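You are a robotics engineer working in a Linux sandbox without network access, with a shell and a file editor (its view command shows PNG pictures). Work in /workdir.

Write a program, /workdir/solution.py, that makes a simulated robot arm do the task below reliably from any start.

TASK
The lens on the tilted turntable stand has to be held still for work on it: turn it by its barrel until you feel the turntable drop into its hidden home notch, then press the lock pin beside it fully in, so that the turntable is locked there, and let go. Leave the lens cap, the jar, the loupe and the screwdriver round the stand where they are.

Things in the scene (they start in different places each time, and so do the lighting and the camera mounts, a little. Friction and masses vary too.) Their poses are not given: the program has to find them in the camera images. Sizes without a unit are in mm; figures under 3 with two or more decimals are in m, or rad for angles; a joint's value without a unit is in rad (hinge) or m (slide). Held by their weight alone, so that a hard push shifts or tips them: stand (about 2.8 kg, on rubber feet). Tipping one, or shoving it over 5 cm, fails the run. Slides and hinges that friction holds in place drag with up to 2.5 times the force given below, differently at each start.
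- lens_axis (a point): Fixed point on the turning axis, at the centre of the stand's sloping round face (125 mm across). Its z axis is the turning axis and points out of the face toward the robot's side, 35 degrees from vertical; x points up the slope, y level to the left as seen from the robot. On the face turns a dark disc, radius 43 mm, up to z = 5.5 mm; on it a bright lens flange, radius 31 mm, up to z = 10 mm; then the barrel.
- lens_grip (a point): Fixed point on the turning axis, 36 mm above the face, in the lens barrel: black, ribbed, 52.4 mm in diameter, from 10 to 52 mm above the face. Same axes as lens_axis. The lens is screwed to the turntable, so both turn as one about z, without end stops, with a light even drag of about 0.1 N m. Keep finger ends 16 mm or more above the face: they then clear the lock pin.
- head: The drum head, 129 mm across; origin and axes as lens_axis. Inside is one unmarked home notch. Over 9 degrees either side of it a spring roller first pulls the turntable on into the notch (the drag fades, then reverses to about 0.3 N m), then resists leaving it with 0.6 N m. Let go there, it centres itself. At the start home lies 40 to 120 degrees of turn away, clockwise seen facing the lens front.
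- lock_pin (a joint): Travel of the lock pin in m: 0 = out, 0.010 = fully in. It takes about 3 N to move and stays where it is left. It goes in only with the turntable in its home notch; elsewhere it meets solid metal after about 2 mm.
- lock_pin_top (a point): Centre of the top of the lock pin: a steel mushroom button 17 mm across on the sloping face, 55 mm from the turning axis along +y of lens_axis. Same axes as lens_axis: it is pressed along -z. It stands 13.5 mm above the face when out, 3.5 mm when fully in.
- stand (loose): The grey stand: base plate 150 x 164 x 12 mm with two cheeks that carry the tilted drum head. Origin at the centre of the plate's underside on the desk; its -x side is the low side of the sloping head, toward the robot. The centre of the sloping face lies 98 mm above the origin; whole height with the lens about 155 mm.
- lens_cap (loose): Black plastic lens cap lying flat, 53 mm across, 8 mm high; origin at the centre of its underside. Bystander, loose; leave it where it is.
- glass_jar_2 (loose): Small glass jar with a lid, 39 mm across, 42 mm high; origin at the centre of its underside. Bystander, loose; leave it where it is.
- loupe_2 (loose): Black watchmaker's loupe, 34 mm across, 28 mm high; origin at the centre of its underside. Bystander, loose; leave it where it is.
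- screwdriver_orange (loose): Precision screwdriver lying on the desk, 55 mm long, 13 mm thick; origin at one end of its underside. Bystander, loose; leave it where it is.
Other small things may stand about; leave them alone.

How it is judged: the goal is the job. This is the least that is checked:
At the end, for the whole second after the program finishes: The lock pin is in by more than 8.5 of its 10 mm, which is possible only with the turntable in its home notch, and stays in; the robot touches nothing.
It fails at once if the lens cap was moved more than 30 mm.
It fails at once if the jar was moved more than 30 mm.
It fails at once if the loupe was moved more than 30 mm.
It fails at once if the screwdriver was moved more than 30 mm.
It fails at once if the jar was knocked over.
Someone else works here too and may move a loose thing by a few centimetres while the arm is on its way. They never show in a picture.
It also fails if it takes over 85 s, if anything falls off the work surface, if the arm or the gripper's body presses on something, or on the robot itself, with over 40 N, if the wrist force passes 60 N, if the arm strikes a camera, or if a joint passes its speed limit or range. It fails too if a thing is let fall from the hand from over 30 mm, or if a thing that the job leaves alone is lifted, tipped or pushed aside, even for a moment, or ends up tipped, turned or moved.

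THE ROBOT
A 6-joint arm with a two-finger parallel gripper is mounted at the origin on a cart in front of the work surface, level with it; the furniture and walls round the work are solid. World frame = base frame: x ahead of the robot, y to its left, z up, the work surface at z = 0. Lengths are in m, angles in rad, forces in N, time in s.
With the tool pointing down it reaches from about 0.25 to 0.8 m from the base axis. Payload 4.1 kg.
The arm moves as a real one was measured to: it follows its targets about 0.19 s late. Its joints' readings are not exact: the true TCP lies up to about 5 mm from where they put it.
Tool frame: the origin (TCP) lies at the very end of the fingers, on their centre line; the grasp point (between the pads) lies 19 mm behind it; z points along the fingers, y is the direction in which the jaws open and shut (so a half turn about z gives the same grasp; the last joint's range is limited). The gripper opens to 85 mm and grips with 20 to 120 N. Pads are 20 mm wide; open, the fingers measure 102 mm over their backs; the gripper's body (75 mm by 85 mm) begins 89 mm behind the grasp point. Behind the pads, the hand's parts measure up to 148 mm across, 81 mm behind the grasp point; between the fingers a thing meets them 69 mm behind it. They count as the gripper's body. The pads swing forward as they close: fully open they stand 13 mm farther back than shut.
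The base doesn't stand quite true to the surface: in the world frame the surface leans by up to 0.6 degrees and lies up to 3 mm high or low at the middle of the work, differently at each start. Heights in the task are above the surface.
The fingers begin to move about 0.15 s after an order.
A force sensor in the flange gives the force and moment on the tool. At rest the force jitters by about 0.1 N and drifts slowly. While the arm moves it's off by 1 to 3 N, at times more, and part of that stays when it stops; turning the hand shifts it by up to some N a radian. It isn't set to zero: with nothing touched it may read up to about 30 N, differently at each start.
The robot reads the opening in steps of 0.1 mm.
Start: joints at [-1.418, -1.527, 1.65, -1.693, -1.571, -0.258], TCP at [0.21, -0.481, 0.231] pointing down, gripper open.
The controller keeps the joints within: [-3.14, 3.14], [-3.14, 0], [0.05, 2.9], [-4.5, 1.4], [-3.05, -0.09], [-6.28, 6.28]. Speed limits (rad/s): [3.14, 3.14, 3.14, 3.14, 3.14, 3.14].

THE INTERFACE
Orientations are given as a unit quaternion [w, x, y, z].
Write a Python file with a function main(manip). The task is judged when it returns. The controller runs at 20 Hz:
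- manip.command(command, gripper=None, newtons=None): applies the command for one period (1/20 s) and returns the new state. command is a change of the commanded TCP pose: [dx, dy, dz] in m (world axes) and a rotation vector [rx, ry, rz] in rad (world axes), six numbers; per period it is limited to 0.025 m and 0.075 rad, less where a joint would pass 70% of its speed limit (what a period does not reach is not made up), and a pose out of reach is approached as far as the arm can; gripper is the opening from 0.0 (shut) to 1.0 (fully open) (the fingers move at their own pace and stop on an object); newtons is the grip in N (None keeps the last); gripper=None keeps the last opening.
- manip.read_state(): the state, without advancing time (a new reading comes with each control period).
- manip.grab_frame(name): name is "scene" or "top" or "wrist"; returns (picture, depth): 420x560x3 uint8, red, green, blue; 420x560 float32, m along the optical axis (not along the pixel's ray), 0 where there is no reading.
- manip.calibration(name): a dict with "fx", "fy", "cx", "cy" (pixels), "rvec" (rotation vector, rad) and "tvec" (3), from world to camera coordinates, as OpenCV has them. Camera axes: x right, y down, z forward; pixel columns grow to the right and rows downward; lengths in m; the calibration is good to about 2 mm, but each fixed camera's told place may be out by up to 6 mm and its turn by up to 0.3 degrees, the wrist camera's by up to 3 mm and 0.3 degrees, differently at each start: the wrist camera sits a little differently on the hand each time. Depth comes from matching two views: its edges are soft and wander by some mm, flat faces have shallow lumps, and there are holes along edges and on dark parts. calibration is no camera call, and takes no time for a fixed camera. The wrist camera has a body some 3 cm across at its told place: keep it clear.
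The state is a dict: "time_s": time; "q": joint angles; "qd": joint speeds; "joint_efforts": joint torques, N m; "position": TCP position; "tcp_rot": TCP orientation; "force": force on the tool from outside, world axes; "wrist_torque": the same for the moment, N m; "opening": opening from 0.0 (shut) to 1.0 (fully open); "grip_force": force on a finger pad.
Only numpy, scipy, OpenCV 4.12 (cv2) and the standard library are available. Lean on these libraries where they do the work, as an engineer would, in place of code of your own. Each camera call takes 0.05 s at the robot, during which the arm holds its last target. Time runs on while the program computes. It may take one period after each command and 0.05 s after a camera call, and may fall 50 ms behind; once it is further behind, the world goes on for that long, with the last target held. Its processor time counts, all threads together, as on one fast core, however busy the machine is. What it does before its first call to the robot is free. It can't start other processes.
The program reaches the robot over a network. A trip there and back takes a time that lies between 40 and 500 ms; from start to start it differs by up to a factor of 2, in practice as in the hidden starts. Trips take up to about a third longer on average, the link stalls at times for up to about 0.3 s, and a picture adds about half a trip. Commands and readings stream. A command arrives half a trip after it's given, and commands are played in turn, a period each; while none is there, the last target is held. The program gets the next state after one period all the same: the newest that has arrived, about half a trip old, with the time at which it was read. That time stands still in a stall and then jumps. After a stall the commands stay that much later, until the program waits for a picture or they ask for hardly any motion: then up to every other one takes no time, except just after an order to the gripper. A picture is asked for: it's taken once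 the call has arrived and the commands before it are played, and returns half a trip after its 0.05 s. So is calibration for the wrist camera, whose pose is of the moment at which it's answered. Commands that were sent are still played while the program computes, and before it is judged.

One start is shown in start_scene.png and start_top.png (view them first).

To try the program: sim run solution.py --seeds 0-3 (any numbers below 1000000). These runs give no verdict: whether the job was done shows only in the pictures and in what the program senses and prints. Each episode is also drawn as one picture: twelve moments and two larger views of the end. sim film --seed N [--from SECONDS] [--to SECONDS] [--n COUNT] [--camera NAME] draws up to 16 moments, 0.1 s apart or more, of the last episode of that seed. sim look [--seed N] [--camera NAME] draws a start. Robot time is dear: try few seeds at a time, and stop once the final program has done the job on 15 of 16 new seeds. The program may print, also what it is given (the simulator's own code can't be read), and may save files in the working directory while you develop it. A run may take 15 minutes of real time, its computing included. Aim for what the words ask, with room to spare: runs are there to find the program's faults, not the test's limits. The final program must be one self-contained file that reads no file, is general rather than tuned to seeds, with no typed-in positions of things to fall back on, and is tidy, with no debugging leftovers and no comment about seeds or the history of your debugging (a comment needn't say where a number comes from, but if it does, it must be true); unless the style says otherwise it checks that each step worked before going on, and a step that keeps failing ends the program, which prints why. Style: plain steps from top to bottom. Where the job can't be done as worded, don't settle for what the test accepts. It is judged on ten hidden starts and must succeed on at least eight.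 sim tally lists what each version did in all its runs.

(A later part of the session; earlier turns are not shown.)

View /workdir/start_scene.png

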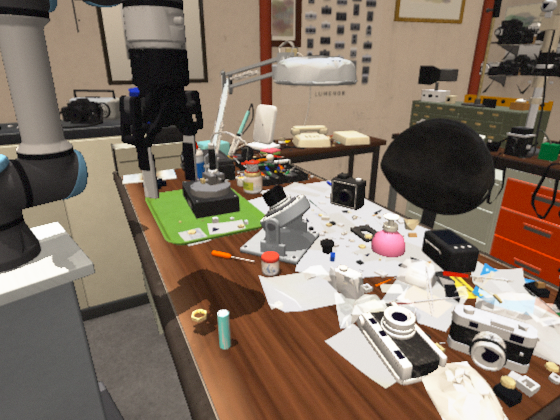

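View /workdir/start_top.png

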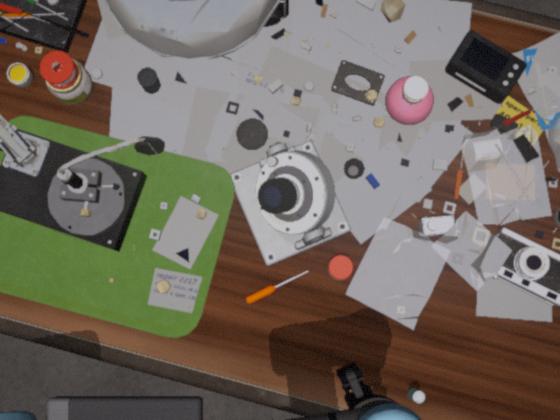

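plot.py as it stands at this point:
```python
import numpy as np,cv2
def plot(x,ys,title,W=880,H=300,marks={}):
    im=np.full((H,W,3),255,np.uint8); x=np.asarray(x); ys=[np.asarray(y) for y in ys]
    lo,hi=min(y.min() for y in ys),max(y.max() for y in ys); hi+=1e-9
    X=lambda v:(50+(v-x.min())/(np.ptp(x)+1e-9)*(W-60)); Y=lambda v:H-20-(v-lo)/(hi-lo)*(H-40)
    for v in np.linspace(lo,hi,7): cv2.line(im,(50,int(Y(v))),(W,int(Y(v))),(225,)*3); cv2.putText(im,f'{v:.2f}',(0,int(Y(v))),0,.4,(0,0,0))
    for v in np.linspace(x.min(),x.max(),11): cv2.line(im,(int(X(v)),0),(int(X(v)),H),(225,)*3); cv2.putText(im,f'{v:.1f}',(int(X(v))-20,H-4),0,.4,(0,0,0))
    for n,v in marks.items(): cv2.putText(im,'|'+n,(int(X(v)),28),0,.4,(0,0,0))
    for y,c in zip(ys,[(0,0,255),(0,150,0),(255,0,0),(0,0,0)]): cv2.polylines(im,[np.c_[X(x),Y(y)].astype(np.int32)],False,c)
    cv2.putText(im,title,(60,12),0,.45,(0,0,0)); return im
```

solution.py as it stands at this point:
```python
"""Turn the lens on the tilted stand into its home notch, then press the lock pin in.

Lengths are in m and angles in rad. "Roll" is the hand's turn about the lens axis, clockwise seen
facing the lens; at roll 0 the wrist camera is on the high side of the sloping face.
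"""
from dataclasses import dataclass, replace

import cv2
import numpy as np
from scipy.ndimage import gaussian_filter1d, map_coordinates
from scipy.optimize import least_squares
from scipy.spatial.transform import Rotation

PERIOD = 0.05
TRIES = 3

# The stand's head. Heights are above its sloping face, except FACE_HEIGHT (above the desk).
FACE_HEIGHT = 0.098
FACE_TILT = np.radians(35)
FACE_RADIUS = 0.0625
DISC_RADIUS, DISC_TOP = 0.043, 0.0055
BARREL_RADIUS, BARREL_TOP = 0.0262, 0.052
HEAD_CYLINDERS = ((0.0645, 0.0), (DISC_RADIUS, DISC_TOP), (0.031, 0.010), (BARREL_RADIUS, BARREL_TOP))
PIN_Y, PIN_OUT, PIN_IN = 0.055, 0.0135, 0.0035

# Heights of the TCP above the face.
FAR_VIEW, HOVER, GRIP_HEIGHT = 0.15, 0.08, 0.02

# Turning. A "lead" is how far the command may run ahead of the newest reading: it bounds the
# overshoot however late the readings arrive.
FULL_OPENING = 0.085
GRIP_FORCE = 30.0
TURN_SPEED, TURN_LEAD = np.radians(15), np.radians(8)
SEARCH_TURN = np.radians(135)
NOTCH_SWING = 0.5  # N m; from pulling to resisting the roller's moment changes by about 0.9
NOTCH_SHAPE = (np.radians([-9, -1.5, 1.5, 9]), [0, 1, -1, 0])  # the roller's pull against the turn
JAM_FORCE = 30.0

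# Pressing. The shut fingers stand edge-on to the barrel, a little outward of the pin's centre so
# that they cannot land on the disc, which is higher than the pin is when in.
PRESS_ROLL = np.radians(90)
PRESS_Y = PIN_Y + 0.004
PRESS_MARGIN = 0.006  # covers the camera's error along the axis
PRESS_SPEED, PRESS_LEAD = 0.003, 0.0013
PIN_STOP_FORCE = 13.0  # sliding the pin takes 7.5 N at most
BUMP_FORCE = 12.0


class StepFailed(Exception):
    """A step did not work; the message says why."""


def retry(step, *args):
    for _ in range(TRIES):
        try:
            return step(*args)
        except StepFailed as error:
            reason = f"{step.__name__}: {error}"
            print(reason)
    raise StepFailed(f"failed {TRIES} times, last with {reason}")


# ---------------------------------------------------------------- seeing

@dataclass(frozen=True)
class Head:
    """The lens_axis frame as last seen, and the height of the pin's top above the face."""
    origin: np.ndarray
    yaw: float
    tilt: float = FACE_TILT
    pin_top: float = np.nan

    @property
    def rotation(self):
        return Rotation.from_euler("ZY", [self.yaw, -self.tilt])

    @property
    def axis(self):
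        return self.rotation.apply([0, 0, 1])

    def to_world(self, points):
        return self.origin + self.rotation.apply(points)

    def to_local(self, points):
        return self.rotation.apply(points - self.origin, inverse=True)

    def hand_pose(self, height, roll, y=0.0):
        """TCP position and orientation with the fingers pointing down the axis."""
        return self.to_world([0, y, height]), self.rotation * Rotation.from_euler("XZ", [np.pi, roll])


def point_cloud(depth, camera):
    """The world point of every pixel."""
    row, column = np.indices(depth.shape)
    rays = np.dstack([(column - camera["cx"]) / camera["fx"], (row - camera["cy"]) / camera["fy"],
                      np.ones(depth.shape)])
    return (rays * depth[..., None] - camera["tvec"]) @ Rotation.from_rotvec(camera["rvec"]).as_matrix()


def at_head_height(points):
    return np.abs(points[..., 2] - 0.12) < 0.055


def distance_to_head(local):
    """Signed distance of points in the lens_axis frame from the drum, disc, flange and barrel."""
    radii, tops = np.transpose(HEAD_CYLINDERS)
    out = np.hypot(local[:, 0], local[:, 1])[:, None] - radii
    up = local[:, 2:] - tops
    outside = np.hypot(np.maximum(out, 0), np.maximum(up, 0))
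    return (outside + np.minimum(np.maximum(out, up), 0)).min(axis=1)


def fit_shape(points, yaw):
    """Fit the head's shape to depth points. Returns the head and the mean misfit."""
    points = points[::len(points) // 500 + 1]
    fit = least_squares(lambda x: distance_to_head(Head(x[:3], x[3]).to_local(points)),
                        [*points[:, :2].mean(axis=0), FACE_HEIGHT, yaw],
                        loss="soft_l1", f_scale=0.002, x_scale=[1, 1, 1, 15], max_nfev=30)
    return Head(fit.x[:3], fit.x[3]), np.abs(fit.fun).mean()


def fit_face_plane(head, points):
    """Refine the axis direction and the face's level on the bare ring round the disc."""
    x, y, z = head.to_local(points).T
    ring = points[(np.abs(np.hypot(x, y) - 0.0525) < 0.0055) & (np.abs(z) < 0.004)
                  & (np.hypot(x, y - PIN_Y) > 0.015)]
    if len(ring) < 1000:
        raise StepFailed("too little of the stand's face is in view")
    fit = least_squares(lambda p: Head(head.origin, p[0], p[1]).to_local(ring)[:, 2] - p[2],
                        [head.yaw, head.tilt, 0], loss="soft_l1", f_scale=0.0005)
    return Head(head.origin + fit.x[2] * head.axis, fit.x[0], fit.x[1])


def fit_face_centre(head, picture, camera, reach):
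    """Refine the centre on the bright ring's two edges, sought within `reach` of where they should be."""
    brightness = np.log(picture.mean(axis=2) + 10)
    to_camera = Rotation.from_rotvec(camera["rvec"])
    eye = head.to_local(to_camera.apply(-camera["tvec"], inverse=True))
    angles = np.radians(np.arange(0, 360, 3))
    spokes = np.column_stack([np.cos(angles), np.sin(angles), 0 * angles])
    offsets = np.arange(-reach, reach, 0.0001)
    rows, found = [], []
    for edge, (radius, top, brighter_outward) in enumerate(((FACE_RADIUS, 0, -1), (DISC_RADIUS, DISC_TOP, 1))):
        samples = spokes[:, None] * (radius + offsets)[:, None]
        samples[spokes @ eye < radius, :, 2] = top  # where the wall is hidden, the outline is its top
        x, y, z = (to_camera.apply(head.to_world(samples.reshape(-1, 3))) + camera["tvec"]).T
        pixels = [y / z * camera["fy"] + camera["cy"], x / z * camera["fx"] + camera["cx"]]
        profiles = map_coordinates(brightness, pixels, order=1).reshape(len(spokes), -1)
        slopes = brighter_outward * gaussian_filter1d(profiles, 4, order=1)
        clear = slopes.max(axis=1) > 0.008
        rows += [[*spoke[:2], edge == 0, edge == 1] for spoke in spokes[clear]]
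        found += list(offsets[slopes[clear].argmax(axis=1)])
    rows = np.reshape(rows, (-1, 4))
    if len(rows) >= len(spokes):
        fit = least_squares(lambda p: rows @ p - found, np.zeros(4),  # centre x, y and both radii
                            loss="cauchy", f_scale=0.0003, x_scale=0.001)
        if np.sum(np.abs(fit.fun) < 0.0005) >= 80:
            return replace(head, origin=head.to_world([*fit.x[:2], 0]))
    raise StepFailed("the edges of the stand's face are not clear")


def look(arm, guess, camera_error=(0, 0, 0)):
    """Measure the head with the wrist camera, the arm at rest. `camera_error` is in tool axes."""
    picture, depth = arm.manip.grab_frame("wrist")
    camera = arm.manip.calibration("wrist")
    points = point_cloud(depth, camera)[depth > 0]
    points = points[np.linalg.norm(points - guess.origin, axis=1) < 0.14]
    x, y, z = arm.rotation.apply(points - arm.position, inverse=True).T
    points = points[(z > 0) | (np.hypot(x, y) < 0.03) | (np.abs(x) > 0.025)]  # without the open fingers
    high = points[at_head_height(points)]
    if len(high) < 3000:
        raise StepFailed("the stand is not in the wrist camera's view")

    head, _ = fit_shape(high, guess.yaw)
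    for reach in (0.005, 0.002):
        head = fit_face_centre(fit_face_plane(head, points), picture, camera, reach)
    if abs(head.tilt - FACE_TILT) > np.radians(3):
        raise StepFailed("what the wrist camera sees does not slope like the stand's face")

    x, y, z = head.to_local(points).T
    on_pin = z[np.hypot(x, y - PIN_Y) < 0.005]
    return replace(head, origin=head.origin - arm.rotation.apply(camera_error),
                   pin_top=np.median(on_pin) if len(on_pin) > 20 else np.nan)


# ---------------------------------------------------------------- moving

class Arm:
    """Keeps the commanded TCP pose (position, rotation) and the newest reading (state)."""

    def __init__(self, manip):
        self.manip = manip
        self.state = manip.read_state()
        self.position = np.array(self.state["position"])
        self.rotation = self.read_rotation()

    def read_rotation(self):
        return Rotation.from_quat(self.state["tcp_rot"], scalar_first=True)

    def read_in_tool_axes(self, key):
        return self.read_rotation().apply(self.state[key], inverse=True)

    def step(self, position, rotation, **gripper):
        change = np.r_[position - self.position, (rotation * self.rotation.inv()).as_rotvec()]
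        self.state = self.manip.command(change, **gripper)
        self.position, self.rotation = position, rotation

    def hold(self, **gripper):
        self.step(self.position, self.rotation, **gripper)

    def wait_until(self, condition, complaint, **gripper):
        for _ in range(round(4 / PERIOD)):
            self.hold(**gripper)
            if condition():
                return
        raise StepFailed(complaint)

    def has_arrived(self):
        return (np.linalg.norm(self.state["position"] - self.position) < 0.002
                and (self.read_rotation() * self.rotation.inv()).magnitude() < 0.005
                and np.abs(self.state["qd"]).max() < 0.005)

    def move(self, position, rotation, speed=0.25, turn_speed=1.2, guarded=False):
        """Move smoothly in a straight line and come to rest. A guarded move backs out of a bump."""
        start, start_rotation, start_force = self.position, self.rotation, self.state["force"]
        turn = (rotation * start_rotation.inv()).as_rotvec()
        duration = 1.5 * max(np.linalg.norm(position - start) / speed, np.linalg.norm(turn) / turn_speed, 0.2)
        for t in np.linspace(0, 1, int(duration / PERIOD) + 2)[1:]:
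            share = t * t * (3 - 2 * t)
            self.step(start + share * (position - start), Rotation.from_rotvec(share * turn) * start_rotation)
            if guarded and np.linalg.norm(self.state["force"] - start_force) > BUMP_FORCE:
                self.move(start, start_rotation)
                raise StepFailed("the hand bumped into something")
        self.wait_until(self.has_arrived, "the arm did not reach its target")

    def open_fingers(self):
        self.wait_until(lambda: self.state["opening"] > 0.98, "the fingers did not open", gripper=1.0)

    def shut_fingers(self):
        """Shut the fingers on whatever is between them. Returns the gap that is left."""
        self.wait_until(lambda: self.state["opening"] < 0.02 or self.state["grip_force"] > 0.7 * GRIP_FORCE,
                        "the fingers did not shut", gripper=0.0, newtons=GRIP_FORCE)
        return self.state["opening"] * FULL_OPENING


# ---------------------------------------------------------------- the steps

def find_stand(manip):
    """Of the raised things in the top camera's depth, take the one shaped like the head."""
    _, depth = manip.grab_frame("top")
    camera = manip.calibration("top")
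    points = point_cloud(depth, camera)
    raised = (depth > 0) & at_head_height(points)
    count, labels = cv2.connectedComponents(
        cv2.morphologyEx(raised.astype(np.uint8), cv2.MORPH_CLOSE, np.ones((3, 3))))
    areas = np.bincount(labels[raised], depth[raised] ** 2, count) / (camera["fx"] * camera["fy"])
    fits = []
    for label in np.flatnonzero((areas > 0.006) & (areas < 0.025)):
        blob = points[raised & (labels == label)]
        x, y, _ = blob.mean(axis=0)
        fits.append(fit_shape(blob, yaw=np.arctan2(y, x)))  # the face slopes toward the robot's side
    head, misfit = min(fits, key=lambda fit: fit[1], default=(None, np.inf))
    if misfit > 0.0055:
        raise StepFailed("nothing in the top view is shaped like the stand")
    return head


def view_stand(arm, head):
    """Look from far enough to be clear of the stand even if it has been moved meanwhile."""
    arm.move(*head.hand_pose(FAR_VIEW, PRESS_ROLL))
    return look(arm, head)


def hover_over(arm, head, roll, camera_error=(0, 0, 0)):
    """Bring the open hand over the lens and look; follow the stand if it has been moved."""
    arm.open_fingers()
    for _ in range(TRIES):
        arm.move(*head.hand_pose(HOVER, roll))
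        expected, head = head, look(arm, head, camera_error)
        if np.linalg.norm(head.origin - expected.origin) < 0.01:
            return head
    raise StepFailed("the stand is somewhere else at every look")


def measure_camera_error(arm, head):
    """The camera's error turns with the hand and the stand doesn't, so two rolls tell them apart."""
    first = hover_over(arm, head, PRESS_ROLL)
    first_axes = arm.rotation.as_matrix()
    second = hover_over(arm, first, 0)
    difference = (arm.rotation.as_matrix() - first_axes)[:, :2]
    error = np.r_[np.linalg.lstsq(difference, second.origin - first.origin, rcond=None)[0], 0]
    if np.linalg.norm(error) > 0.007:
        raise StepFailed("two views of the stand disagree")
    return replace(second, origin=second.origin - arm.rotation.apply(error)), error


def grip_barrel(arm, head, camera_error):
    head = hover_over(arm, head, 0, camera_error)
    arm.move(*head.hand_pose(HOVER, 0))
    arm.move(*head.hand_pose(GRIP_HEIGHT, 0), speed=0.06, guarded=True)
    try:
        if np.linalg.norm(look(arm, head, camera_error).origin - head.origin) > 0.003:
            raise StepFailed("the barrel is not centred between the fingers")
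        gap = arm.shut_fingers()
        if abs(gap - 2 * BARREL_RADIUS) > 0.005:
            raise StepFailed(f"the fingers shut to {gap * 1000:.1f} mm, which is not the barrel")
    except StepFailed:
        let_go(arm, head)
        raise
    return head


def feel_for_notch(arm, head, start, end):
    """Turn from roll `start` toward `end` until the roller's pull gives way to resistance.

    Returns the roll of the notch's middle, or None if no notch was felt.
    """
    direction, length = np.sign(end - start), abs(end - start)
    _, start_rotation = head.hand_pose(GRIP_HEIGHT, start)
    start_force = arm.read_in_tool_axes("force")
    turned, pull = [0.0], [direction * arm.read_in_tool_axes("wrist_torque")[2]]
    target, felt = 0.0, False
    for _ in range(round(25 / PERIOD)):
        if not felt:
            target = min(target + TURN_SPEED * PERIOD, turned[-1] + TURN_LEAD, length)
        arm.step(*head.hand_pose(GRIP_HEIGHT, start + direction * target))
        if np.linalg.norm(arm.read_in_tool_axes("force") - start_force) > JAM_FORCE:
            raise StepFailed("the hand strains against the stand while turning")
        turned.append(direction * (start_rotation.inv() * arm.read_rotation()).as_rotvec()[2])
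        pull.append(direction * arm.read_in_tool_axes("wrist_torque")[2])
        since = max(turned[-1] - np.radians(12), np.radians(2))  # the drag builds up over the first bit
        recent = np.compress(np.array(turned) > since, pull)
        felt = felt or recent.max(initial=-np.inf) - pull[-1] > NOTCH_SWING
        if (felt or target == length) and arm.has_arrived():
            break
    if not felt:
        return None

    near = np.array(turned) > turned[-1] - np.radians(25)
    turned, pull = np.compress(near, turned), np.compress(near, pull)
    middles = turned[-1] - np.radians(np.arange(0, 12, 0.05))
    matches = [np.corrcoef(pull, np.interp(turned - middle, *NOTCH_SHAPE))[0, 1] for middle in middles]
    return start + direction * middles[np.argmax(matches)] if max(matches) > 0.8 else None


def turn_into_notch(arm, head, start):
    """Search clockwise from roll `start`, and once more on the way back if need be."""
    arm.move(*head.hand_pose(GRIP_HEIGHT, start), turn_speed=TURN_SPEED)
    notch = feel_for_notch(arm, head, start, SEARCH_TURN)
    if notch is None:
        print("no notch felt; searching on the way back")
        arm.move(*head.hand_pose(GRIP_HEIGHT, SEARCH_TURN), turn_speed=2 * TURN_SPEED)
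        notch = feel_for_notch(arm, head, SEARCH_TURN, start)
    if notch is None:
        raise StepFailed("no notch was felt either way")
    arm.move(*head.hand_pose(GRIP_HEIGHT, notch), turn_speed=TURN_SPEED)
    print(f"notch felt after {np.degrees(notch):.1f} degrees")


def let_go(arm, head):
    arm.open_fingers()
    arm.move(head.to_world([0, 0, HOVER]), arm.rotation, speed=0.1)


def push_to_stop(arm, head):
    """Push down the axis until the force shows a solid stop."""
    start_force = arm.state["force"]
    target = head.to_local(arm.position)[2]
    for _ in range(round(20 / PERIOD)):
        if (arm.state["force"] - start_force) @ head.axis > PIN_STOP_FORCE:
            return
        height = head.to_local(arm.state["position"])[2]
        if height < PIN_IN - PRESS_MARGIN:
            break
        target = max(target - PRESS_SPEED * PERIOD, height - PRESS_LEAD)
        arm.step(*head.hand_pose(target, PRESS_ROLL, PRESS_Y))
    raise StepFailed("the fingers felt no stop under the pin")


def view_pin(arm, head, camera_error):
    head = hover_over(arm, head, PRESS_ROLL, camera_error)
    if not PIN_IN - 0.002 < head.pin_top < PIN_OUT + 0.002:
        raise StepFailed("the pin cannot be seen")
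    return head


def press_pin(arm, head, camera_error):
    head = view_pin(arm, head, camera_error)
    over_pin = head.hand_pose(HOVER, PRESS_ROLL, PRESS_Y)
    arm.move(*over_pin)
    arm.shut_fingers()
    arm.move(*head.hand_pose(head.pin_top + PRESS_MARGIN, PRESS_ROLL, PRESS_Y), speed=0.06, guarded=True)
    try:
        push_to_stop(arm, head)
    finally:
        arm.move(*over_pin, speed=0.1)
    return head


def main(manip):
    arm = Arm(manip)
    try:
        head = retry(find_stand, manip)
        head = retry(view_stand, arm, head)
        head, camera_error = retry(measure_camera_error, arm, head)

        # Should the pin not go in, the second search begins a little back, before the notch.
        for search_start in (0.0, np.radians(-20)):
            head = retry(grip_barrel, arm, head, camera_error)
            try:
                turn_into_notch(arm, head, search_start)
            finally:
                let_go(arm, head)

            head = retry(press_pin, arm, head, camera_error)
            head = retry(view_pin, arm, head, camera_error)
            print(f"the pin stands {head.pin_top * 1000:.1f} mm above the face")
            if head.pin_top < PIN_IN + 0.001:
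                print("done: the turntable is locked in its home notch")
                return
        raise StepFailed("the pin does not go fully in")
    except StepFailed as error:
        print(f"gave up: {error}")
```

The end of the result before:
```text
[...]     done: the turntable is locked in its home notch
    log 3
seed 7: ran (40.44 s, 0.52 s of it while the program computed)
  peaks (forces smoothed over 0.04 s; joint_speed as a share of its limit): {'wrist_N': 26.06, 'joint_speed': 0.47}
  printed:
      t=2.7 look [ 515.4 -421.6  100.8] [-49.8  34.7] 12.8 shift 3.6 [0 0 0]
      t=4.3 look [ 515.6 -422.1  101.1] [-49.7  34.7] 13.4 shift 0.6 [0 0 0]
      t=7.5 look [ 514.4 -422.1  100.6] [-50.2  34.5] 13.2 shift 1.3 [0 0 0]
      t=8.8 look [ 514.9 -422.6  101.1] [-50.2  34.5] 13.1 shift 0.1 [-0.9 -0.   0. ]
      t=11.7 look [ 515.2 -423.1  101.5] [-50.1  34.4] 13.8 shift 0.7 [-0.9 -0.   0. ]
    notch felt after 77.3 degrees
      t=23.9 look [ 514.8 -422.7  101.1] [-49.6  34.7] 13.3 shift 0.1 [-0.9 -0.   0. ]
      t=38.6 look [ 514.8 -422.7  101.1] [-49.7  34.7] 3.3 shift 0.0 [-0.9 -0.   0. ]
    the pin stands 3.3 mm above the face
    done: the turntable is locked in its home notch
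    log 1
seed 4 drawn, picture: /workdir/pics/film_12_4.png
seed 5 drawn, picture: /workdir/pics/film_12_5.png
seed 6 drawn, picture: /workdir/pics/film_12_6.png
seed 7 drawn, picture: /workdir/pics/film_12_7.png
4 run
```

```bash
cd /workdir; cat > p2.py <<'E'
import pickle,sys,numpy as np,cv2,solution as S
from plot import plot
from scipy.spatial.transform import Rotation as Rot
from scipy.spatial import cKDTree
np.set_printoptions(precision=3,suppress=True)
cols=[]
for k in sys.argv[1:]:
    log,fr=pickle.load(open(f'data/run{k}.pkl','rb')); St=[l[0] for l in log]; g=lambda n:np.array([s[n] for s in St])
    R=Rot.from_quat(g('tcp_rot'),scalar_first=True); t=g('time_s'); p=g('position')
    _,im,d,c,_=fr[0]; P=S.point_cloud(d,c)[d>0]; P=P[(P[:,2]>.03)&(P[:,0]>.38)]; P=P[np.hypot(*(P[:,:2]-p[-1,:2]-.045*R[-1].apply([0,0,1])[:2]/.57).T)>.11]
    best=(9,)
    for i in range(0,len(p),5):
        L=R[i].apply(P-p[i],inverse=True)
        box=lambda c,h:np.linalg.norm(np.maximum(np.abs(L-c)-h,0),axis=1)
        D=np.min([box([0,0,-.03],[.02,.055,.03]),box([0,0,-.1],[.038,.074,.05]),box([0,0,-.25],[.06,.06,.1]),box([.0775,.0185,-.188],[.025]*3)],0); j=D.argmin()
        if D[j]<best[0]: best=(D[j],t[i],P[j])
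    print(k,'clearance',best, 'q range',g('q').min(0),g('q').max(0))
    F=R.inv().apply(g('force'));T=R.inv().apply(g('wrist_torque'))
    cols.append(np.vstack([plot(t,(F-F[0]).T,'F'),plot(t,[T[:,2]],'Tz'),plot(t,[np.degrees(g('q')[:,5])],'q6')]))
cv2.imwrite('a.png',np.vstack([np.hstack(cols[:2]),np.hstack(cols[-2:])]))
E
python3 p2.py 0 1 2 3
```

View /workdir/a.png

```bash
cd /workdir; sim film --seed 4 --from 24 --to 40 --n 6 --camera top
```

```text
0 clearance (np.float64(0.08463402356267681), np.float64(33.9417), array([ 0.582, -0.198,  0.19 ])) q range [-1.418 -1.685  1.65  -2.935 -1.571 -0.258] [-0.812 -1.266  2.121 -1.693 -1.305  1.446]
1 clearance (np.float64(0.08178658787813095), np.float64(35.0833), array([ 0.589, -0.2  ,  0.193])) q range [-1.418 -1.726  1.65  -2.934 -1.626 -0.258] [-0.768 -1.269  2.135 -1.693 -1.334  1.651]
2 clearance (np.float64(0.010978868942691743), np.float64(38.5583), array([ 0.581, -0.194,  0.19 ])) q range [-1.418 -1.735  1.65  -2.829 -1.904 -0.258] [-0.543 -1.191  2.06  -1.693 -1.44   2.089]
3 clearance (np.float64(0.01735502962002655), np.float64(35.5167), array([ 0.587, -0.194,  0.199])) q range [-1.418 -1.716  1.65  -2.841 -1.841 -0.258] [-0.59  -1.195  2.041 -1.693 -1.427  2.241]
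```

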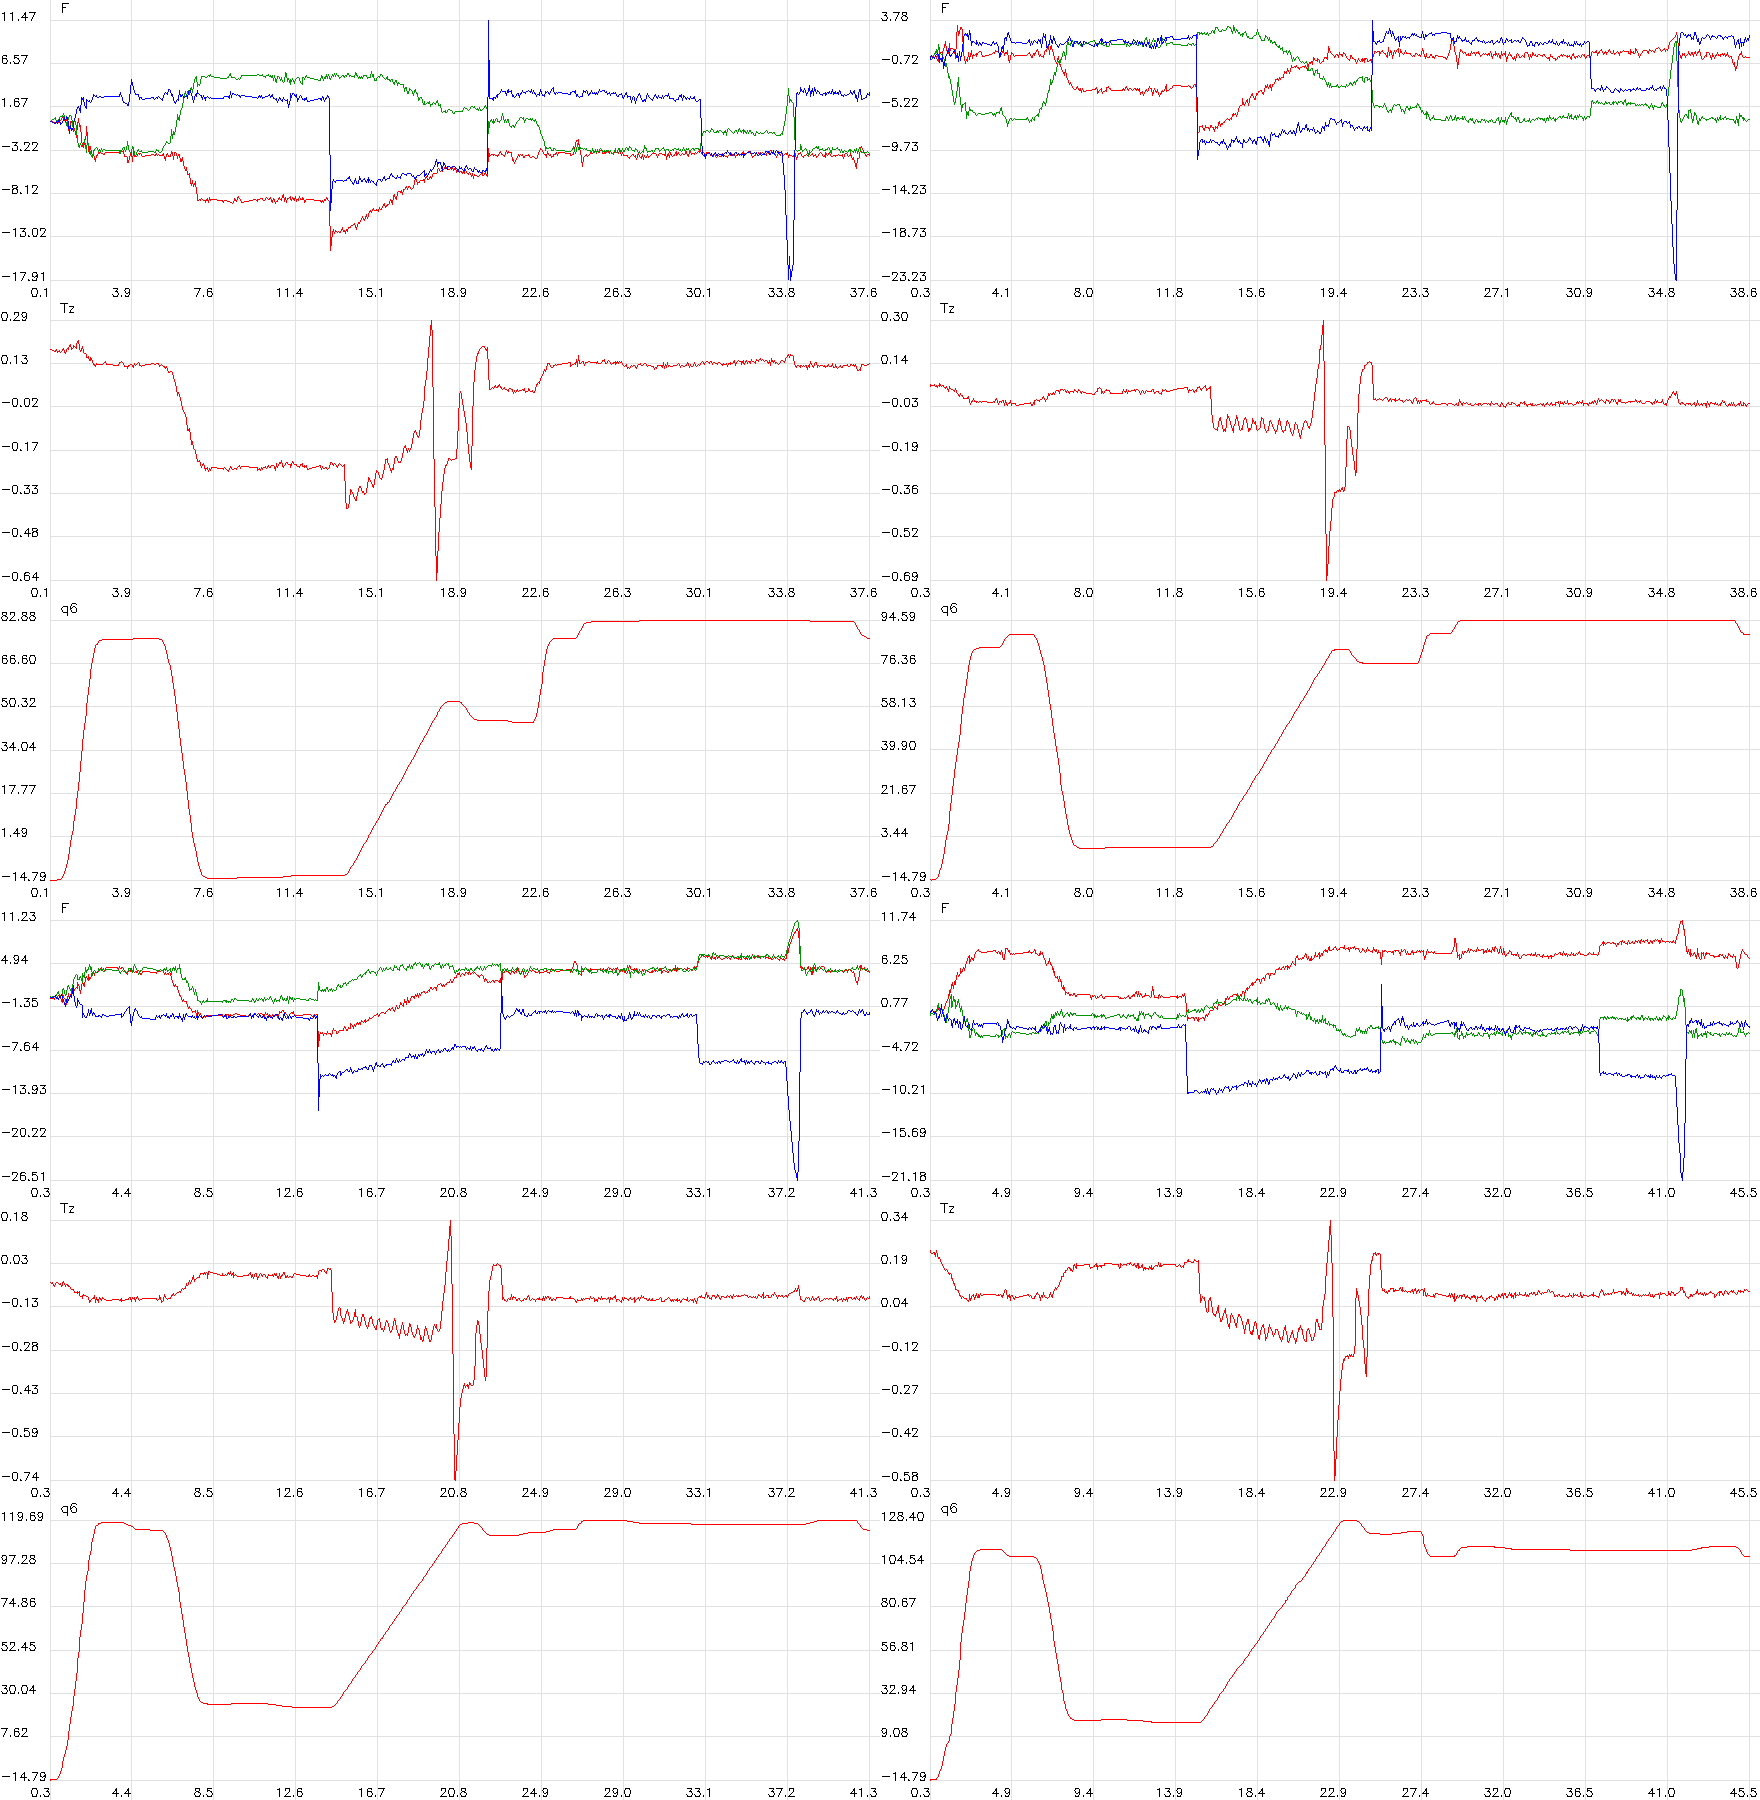

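```text
picture: /workdir/pics/part_1_4.png
```

View /workdir/pics/part_1_4.png

```bash
cd /workdir; sim film --seed 4 --from 37 --to 38 --n 2 --camera scene; cat > p3.py <<'E'
import pickle,numpy as np,cv2,solution as S
from scipy.spatial.transform import Rotation as Rot
np.set_printoptions(precision=3,suppress=True)
for k in range(4):
    log,fr=pickle.load(open(f'data/run{k}.pkl','rb'))
    for n,im,d,c,s in fr:
        P=S.point_cloud(d,c)[d>0]; P=P[(P[:,2]>.14)&(P[:,2]<.3)&(np.hypot(P[:,0]-.585,P[:,1]+.185)<.04)]
        if len(P)>20: print(k,n,len(P),np.percentile(P,1,axis=0),np.percentile(P,99,axis=0))
log,fr=pickle.load(open(f'data/run2.pkl','rb'))
s=min((l[0] for l in log),key=lambda s:s['position'][2]); R=Rot.from_quat(s['tcp_rot'],scalar_first=True)
print(R.apply(np.array([.581,-.194,.19])-s['position'],inverse=True))
cv2.imwrite('b.png',np.hstack([fr[1][1],fr[3][1]])[...,::-1])
E
python3 p3.py
```

View /workdir/b.png

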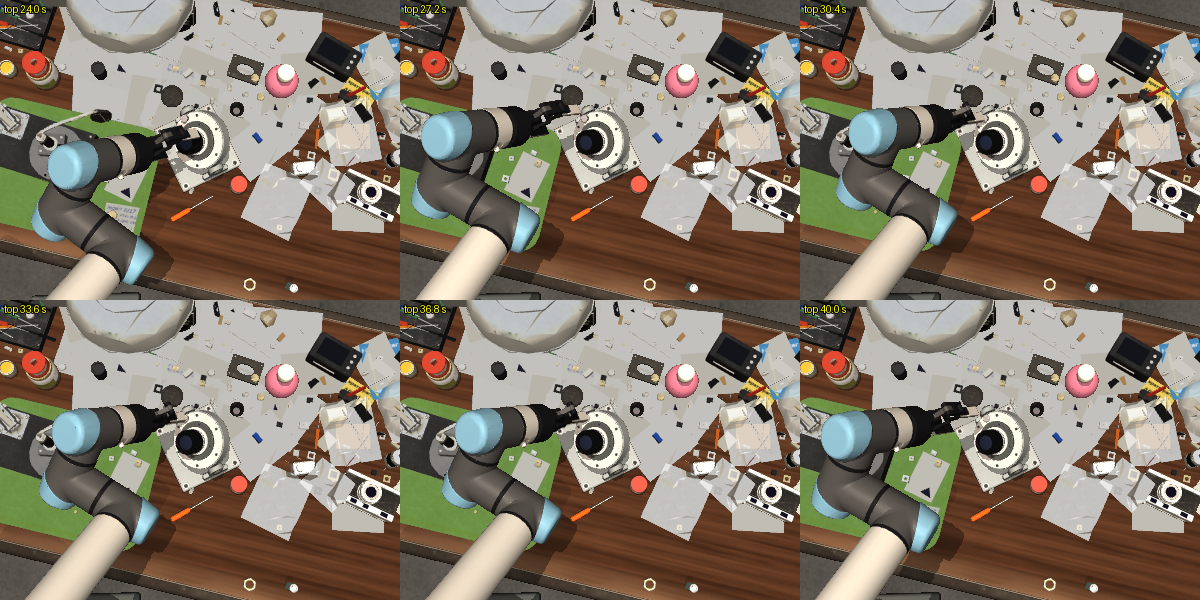

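```text
picture: /workdir/pics/part_2_4.png
0 top 267 [ 0.58  -0.2    0.144] [ 0.599 -0.162  0.199]
1 top 387 [ 0.586 -0.2    0.141] [ 0.611 -0.155  0.209]
2 top 214 [ 0.578 -0.194  0.159] [ 0.593 -0.167  0.205]
3 top 305 [ 0.58  -0.199  0.142] [ 0.604 -0.165  0.202]
[-0.048  0.076 -0.157]
```

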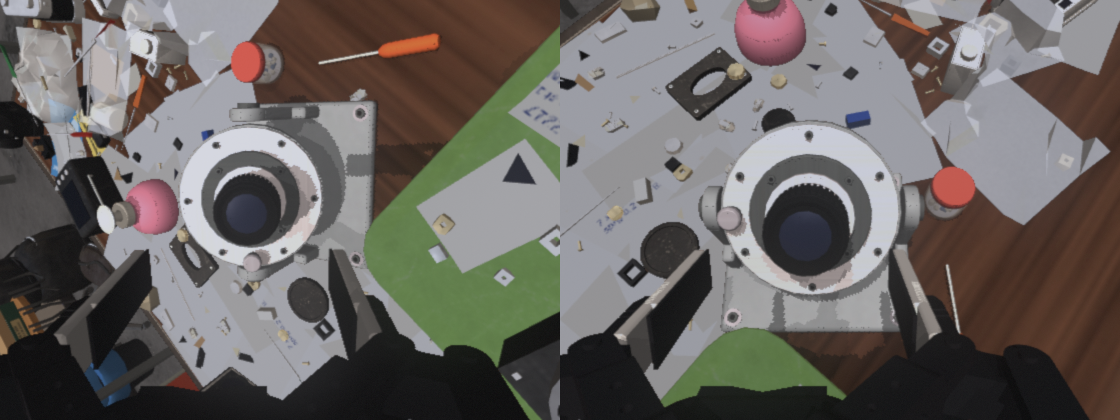

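```bash
cd /workdir; cat solution.py wrap_tail.py - > faultA.py <<'E'
_feel=feel_for_notch; _n=[0]
def feel_for_notch(arm,head,a,b):
    _n[0]+=1
    return np.radians(20) if _n[0]==1 else _feel(arm,head,a,b)
E
cat solution.py wrap_tail.py - > faultB.py <<'E'
_find=find_stand
def find_stand(m):
    h=_find(m); return replace(h,origin=h.origin+[-.028,-.028,0],yaw=h.yaw+.2)
_cmd=Proxy.command
def cmd(s,c,**k):
    _cmd(s,c,**k); return s.log[max(0,len(s.log)-10)][0]
Proxy.command=cmd
E
sim run faultA.py --seeds 8; sim run faultB.py --seeds 6
```

```text
seed 8: ran (71.63 s, 0.33 s of it while the program computed)
  peaks (forces smoothed over 0.04 s; joint_speed as a share of its limit): {'wrist_N': 21.57, 'joint_speed': 0.51}
  printed:
      t=3.1 look [ 495.6 -399.    97.8] [-62.3  34.7] 13.1 shift 7.3 [0 0 0]
      t=4.8 look [ 495.6 -399.3   98.4] [-62.4  34.7] 13.7 shift 0.7 [0 0 0]
      t=8.0 look [ 493.9 -398.7   97.5] [-62.8  34.8] 13.5 shift 2.0 [0 0 0]
      t=9.4 look [ 494.3 -399.8   98.3] [-62.8  34.7] 13.3 shift 0.0 [-1.4 -0.2  0. ]
      t=12.6 look [ 494.5 -399.9   98.9] [-62.9  34.7] 13.9 shift 0.7 [-1.4 -0.2  0. ]
    notch felt after 20.0 degrees
      t=21.4 look [ 494.3 -399.9   98.3] [-62.4  34.7] 13.5 shift 0.1 [-1.4 -0.2  0. ]
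      t=33.5 look [ 494.4 -399.9   98.3] [-62.5  34.7] 11.2 shift 0.0 [-1.4 -0.2  0. ]
    the pin stands 11.2 mm above the face
      t=36.8 look [ 494.3 -399.9   98.3] [-62.8  34.7] 10.7 shift 0.1 [-1.4 -0.2  0. ]
      t=40.2 look [ 494.6 -400.    98.9] [-62.8  34.7] 11.2 shift 0.7 [-1.4 -0.2  0. ]
    notch felt after 51.8 degrees
      t=55.5 look [ 494.5 -400.    98.3] [-62.4  34.7] 11.1 shift 0.1 [-1.4 -0.2  0. ]
      t=69.7 look [ 494.6 -400.2   98.3] [-62.5  34.7] 3.5 shift 0.3 [-1.4 -0.2  0. ]
    the pin stands 3.5 mm above the face
    done: the turntable is locked in its home notch
    log 4
seed 8 drawn, picture: /workdir/pics/film_13_8.png
1 run
seed 6: ran (67.4 s, 0.26 s of it while the program computed)
  peaks (forces smoothed over 0.04 s; joint_speed as a share of its limit): {'wrist_N': 21.0, 'joint_speed': 0.49}
  printed:
      t=3.0 look [ 544.1 -389.9  104.3] [-61.7  34.7] 12.9 shift 45.5 [0 0 0]
      t=5.3 look [ 544.7 -389.9  104. ] [-61.7  34.7] 13.2 shift 0.7 [0 0 0]
      t=9.1 look [ 543.7 -391.6  104.7] [-61.8  34.5] 13.3 shift 2.0 [0 0 0]
      t=9.5 look [ 545.1 -391.3  104.9] [-61.9  34.4] 13.4 shift 0.3 [-0.2  1.4  0. ]
      t=13.9 look [ 545.3 -391.8  104.9] [-61.8  34.4] 13.5 shift 0.5 [-0.2  1.4  0. ]
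    notch felt after 103.9 degrees
      t=37.0 look [ 545.1 -391.1  104.8] [-61.7  34.7] 13.0 shift 0.3 [-0.2  1.4  0. ]
      t=64.9 look [ 545.3 -391.4  104.8] [-61.9  34.8] 3.1 shift 0.4 [-0.2  1.4  0. ]
    the pin stands 3.1 mm above the face
    done: the turntable is locked in its home notch
    log 5
seed 6 drawn, picture: /workdir/pics/film_14_6.png
1 run
```

```bash
cd /workdir; sed -i 's|for _ in range(round(20 / PERIOD)):|for _ in range(round(30 / PERIOD)):|; s|# sliding the pin takes 7.5 N at most|# sliding the pin takes up to about 7.5 N|' solution.py; sim run solution.py --seeds 100-107
```

```text
seed 100: ran (39.5 s, 0.22 s of it while the program computed)
  peaks (forces smoothed over 0.04 s; joint_speed as a share of its limit): {'wrist_N': 27.76, 'joint_speed': 0.45}
  printed:
    notch felt after 68.5 degrees
    the pin stands 3.2 mm above the face
    done: the turntable is locked in its home notch
seed 101: ran (41.46 s, 0.39 s of it while the program computed)
  peaks (forces smoothed over 0.04 s; joint_speed as a share of its limit): {'wrist_N': 28.9, 'joint_speed': 0.44}
  printed:
    notch felt after 54.3 degrees
    the pin stands 3.6 mm above the face
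    done: the turntable is locked in its home notch
seed 102: ran (37.57 s, 0.24 s of it while the program computed)
  peaks (forces smoothed over 0.04 s; joint_speed as a share of its limit): {'wrist_N': 21.58, 'joint_speed': 0.49}
  printed:
    notch felt after 50.1 degrees
    the pin stands 3.2 mm above the face
    done: the turntable is locked in its home notch
seed 103: ran (41.83 s, 0.29 s of it while the program computed)
  peaks (forces smoothed over 0.04 s; joint_speed as a share of its limit): {'wrist_N': 21.47, 'joint_speed': 0.52}
  printed:
    notch felt after 87.4 degrees
    the pin stands 3.1 mm above the face
    done: the turntable is locked in its home notch
seed 104: ran (38.26 s, 0.35 s of it while the program computed)
  peaks (forces smoothed over 0.04 s; joint_speed as a share of its limit): {'wrist_N': 24.75, 'joint_speed': 0.49}
  printed:
    notch felt after 55.2 degrees
    the pin stands 3.4 mm above the face
    done: the turntable is locked in its home notch
seed 105: ran (44.68 s, 0.15 s of it while the program computed)
  peaks (forces smoothed over 0.04 s; joint_speed as a share of its limit): {'wrist_N': 24.53, 'joint_speed': 0.5}
  printed:
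    notch felt after 98.0 degrees
    the pin stands 3.4 mm above the face
    done: the turntable is locked in its home notch
seed 106: ran (45.57 s, 0.06 s of it while the program computed)
  peaks (forces smoothed over 0.04 s; joint_speed as a share of its limit): {'wrist_N': 22.07, 'joint_speed': 0.5}
  printed:
    notch felt after 117.3 degrees
    the pin stands 3.2 mm above the face
    done: the turntable is locked in its home notch
seed 107: ran (43.01 s, 0.05 s of it while the program computed)
  peaks (forces smoothed over 0.04 s; joint_speed as a share of its limit): {'wrist_N': 24.23, 'joint_speed': 0.49}
  printed:
    notch felt after 84.5 degrees
    the pin stands 3.4 mm above the face
    done: the turntable is locked in its home notch
seed 100 drawn, picture: /workdir/pics/film_22_100.png
seed 101 drawn, picture: /workdir/pics/film_22_101.png
seed 102 drawn, picture: /workdir/pics/film_22_102.png
seed 103 drawn, picture: /workdir/pics/film_22_103.png
seed 104 drawn, picture: /workdir/pics/film_22_104.png
seed 105 drawn, picture: /workdir/pics/film_22_105.png
seed 106 drawn, picture: /workdir/pics/film_22_106.png
seed 107 drawn, picture: /workdir/pics/film_22_107.png
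8 run
```

```bash
cd /workdir; sim run solution.py --seeds 108-115; sim tally; python3 - <<'E'
import cv2,glob,numpy as np
t=[]
for s in range(100,116):
    im=cv2.imread(glob.glob(f'pics/film_*_{s}.png')[0])
    a=cv2.resize(im[60:200,90:240],None,fx=1.5,fy=1.5,interpolation=cv2.INTER_CUBIC); b=cv2.resize(im[510:650,990:1140],None,fx=1.5,fy=1.5,interpolation=cv2.INTER_CUBIC)
    p=np.hstack([a,b]); cv2.putText(p,str(s),(3,15),0,.6,(0,255,255),2); t.append(p)
cv2.imwrite('a.png',np.vstack([np.hstack(t[i:i+4]) for i in range(0,16,4)]))
E
```

View /workdir/a.png

View /workdir/pics/film_22_106.png

```text
seed 108: ran (41.21 s, 0.43 s of it while the program computed)
  peaks (forces smoothed over 0.04 s; joint_speed as a share of its limit): {'wrist_N': 27.24, 'joint_speed': 0.49}
  printed:
    notch felt after 70.5 degrees
    the pin stands 3.0 mm above the face
    done: the turntable is locked in its home notch
seed 109: ran (39.92 s, 0.4 s of it while the program computed)
  peaks (forces smoothed over 0.04 s; joint_speed as a share of its limit): {'wrist_N': 23.64, 'joint_speed': 0.51}
  printed:
    notch felt after 42.0 degrees
    the pin stands 3.7 mm above the face
    done: the turntable is locked in its home notch
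seed 110: ran (44.85 s, 0.36 s of it while the program computed)
  peaks (forces smoothed over 0.04 s; joint_speed as a share of its limit): {'wrist_N': 27.58, 'joint_speed': 0.49}
  printed:
    notch felt after 106.7 degrees
    the pin stands 3.5 mm above the face
    done: the turntable is locked in its home notch
seed 111: ran (39.61 s, 0.32 s of it while the program computed)
  peaks (forces smoothed over 0.04 s; joint_speed as a share of its limit): {'wrist_N': 20.79, 'joint_speed': 0.51}
  printed:
    notch felt after 48.1 degrees
    the pin stands 3.4 mm above the face
    done: the turntable is locked in its home notch
seed 112: ran (43.73 s, 0.5 s of it while the program computed)
  peaks (forces smoothed over 0.04 s; joint_speed as a share of its limit): {'wrist_N': 21.67, 'joint_speed': 0.48}
  printed:
    notch felt after 96.7 degrees
    the pin stands 3.5 mm above the face
    done: the turntable is locked in its home notch
seed 113: ran (40.98 s, 0.44 s of it while the program computed)
  peaks (forces smoothed over 0.04 s; joint_speed as a share of its limit): {'wrist_N': 22.71, 'joint_speed': 0.46}
  printed:
    notch felt after 76.9 degrees
    the pin stands 3.4 mm above the face
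    done: the turntable is locked in its home notch
seed 114: ran (40.43 s, 0.45 s of it while the program computed)
  peaks (forces smoothed over 0.04 s; joint_speed as a share of its limit): {'wrist_N': 24.64, 'joint_speed': 0.48}
  printed:
    notch felt after 88.8 degrees
    the pin stands 3.3 mm above the face
    done: the turntable is locked in its home notch
seed 115: ran (40.07 s, 0.46 s of it while the program computed)
  peaks (forces smoothed over 0.04 s; joint_speed as a share of its limit): {'wrist_N': 23.36, 'joint_speed': 0.53}
  printed:
    notch felt after 40.3 degrees
    the pin stands 3.5 mm above the face
    done: the turntable is locked in its home notch
seed 108 drawn, picture: /workdir/pics/film_30_108.png
seed 109 drawn, picture: /workdir/pics/film_30_109.png
seed 110 drawn, picture: /workdir/pics/film_30_110.png
seed 111 drawn, picture: /workdir/pics/film_30_111.png
seed 112 drawn, picture: /workdir/pics/film_30_112.png
seed 113 drawn, picture: /workdir/pics/film_30_113.png
seed 114 drawn, picture: /workdir/pics/film_30_114.png
seed 115 drawn, picture: /workdir/pics/film_30_115.png
8 run
version 1, grab.py: 4 runs, on seeds 0-3; peak wrist force 0 N, highest fall 0 mm, largest shift of a thing to be left alone 0 mm
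version 2, ex1.py: 2 runs, on seeds 0-1; peak wrist force 1 N, highest fall 0 mm, largest shift of a thing to be left alone 0 mm
version 3, ex2.py: 2 runs, on seeds 2-3; peak wrist force 32 N, highest fall 0 mm, largest shift of a thing to be left alone 0 mm
version 4, logged.py: 4 runs, on seeds 4-7; peak wrist force 26 N, highest fall 0 mm, largest shift of a thing to be left alone 0 mm
version 5, faultA.py: 1 runs, on seeds 8; peak wrist force 22 N, highest fall 0 mm, largest shift of a thing to be left alone 0 mm
version 6, faultB.py: 1 runs, on seeds 6; peak wrist force 21 N, highest fall 0 mm, largest shift of a thing to be left alone 0 mm
version 7, solution.py as it stands: 16 runs, on seeds 100-115; peak wrist force 29 N, highest fall 0 mm, largest shift of a thing to be left alone 0 mm
```

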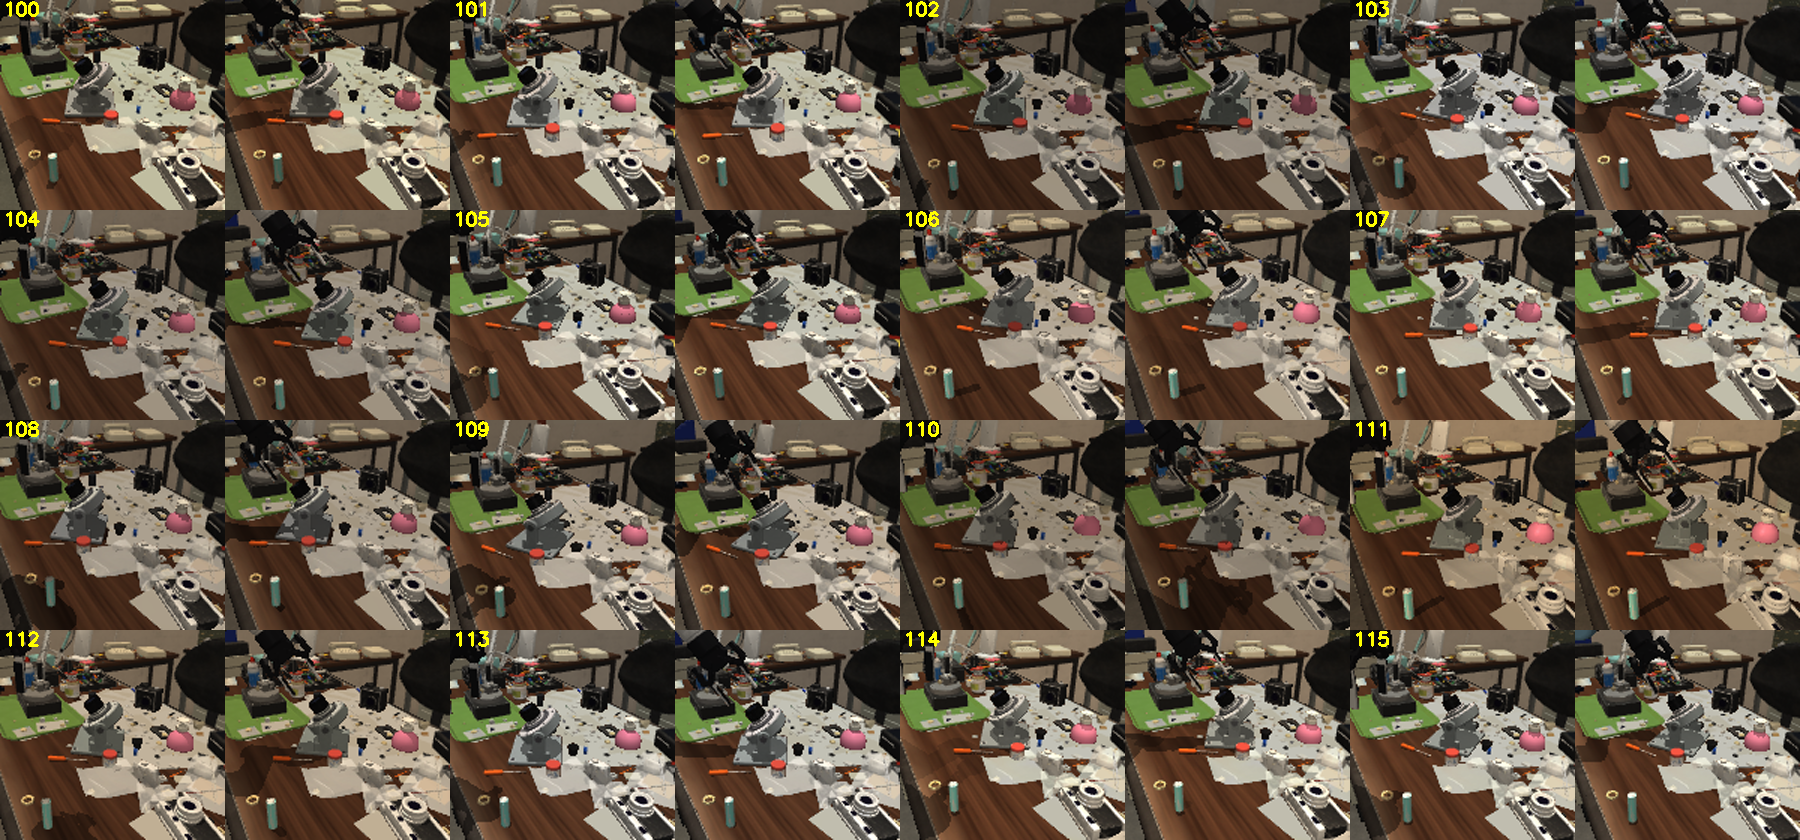

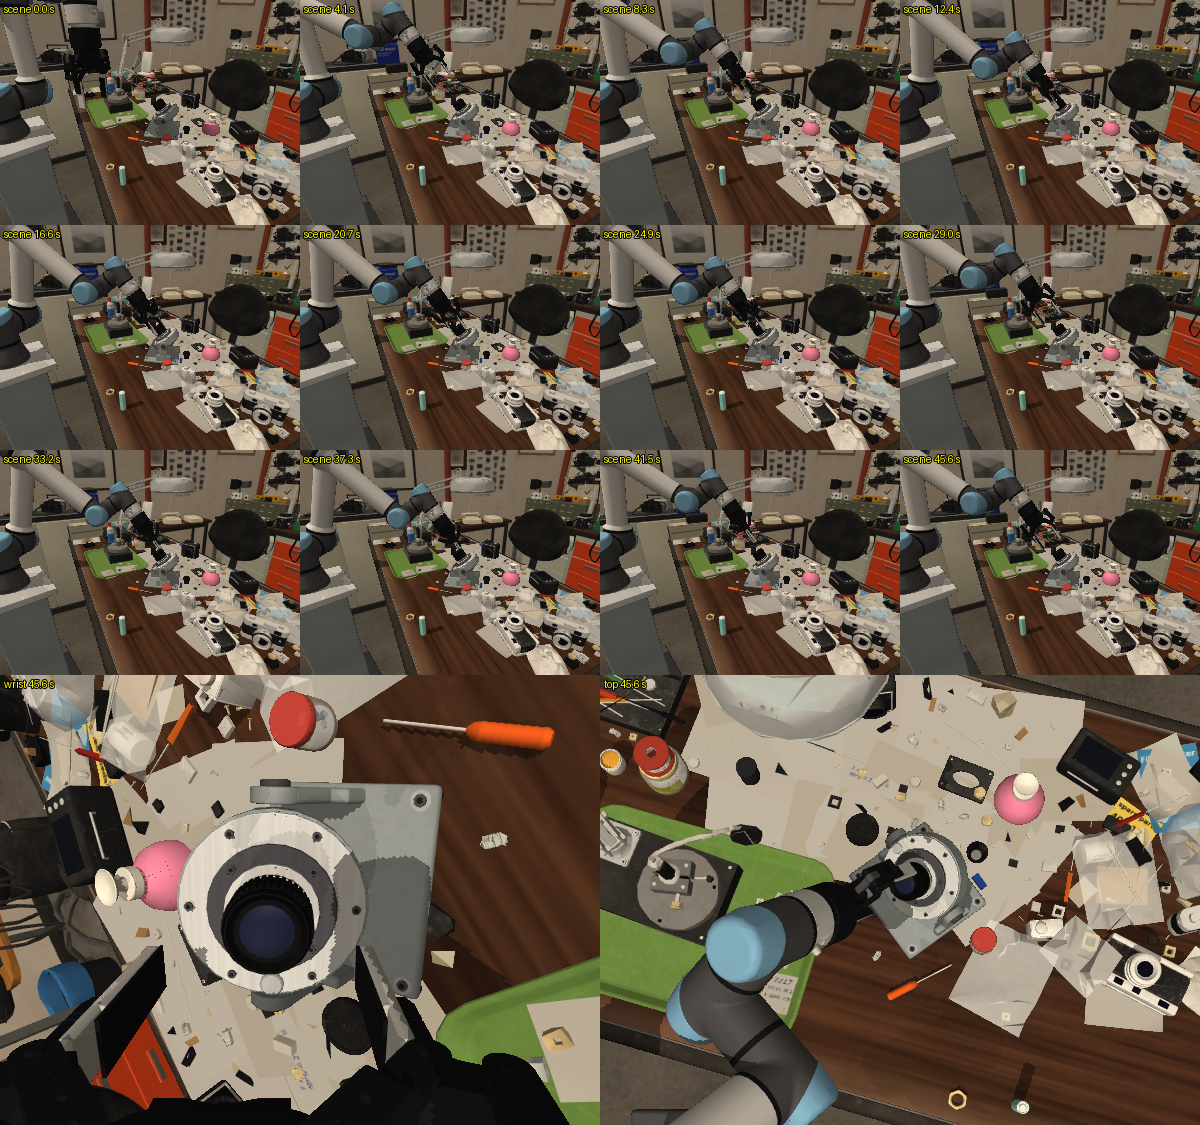

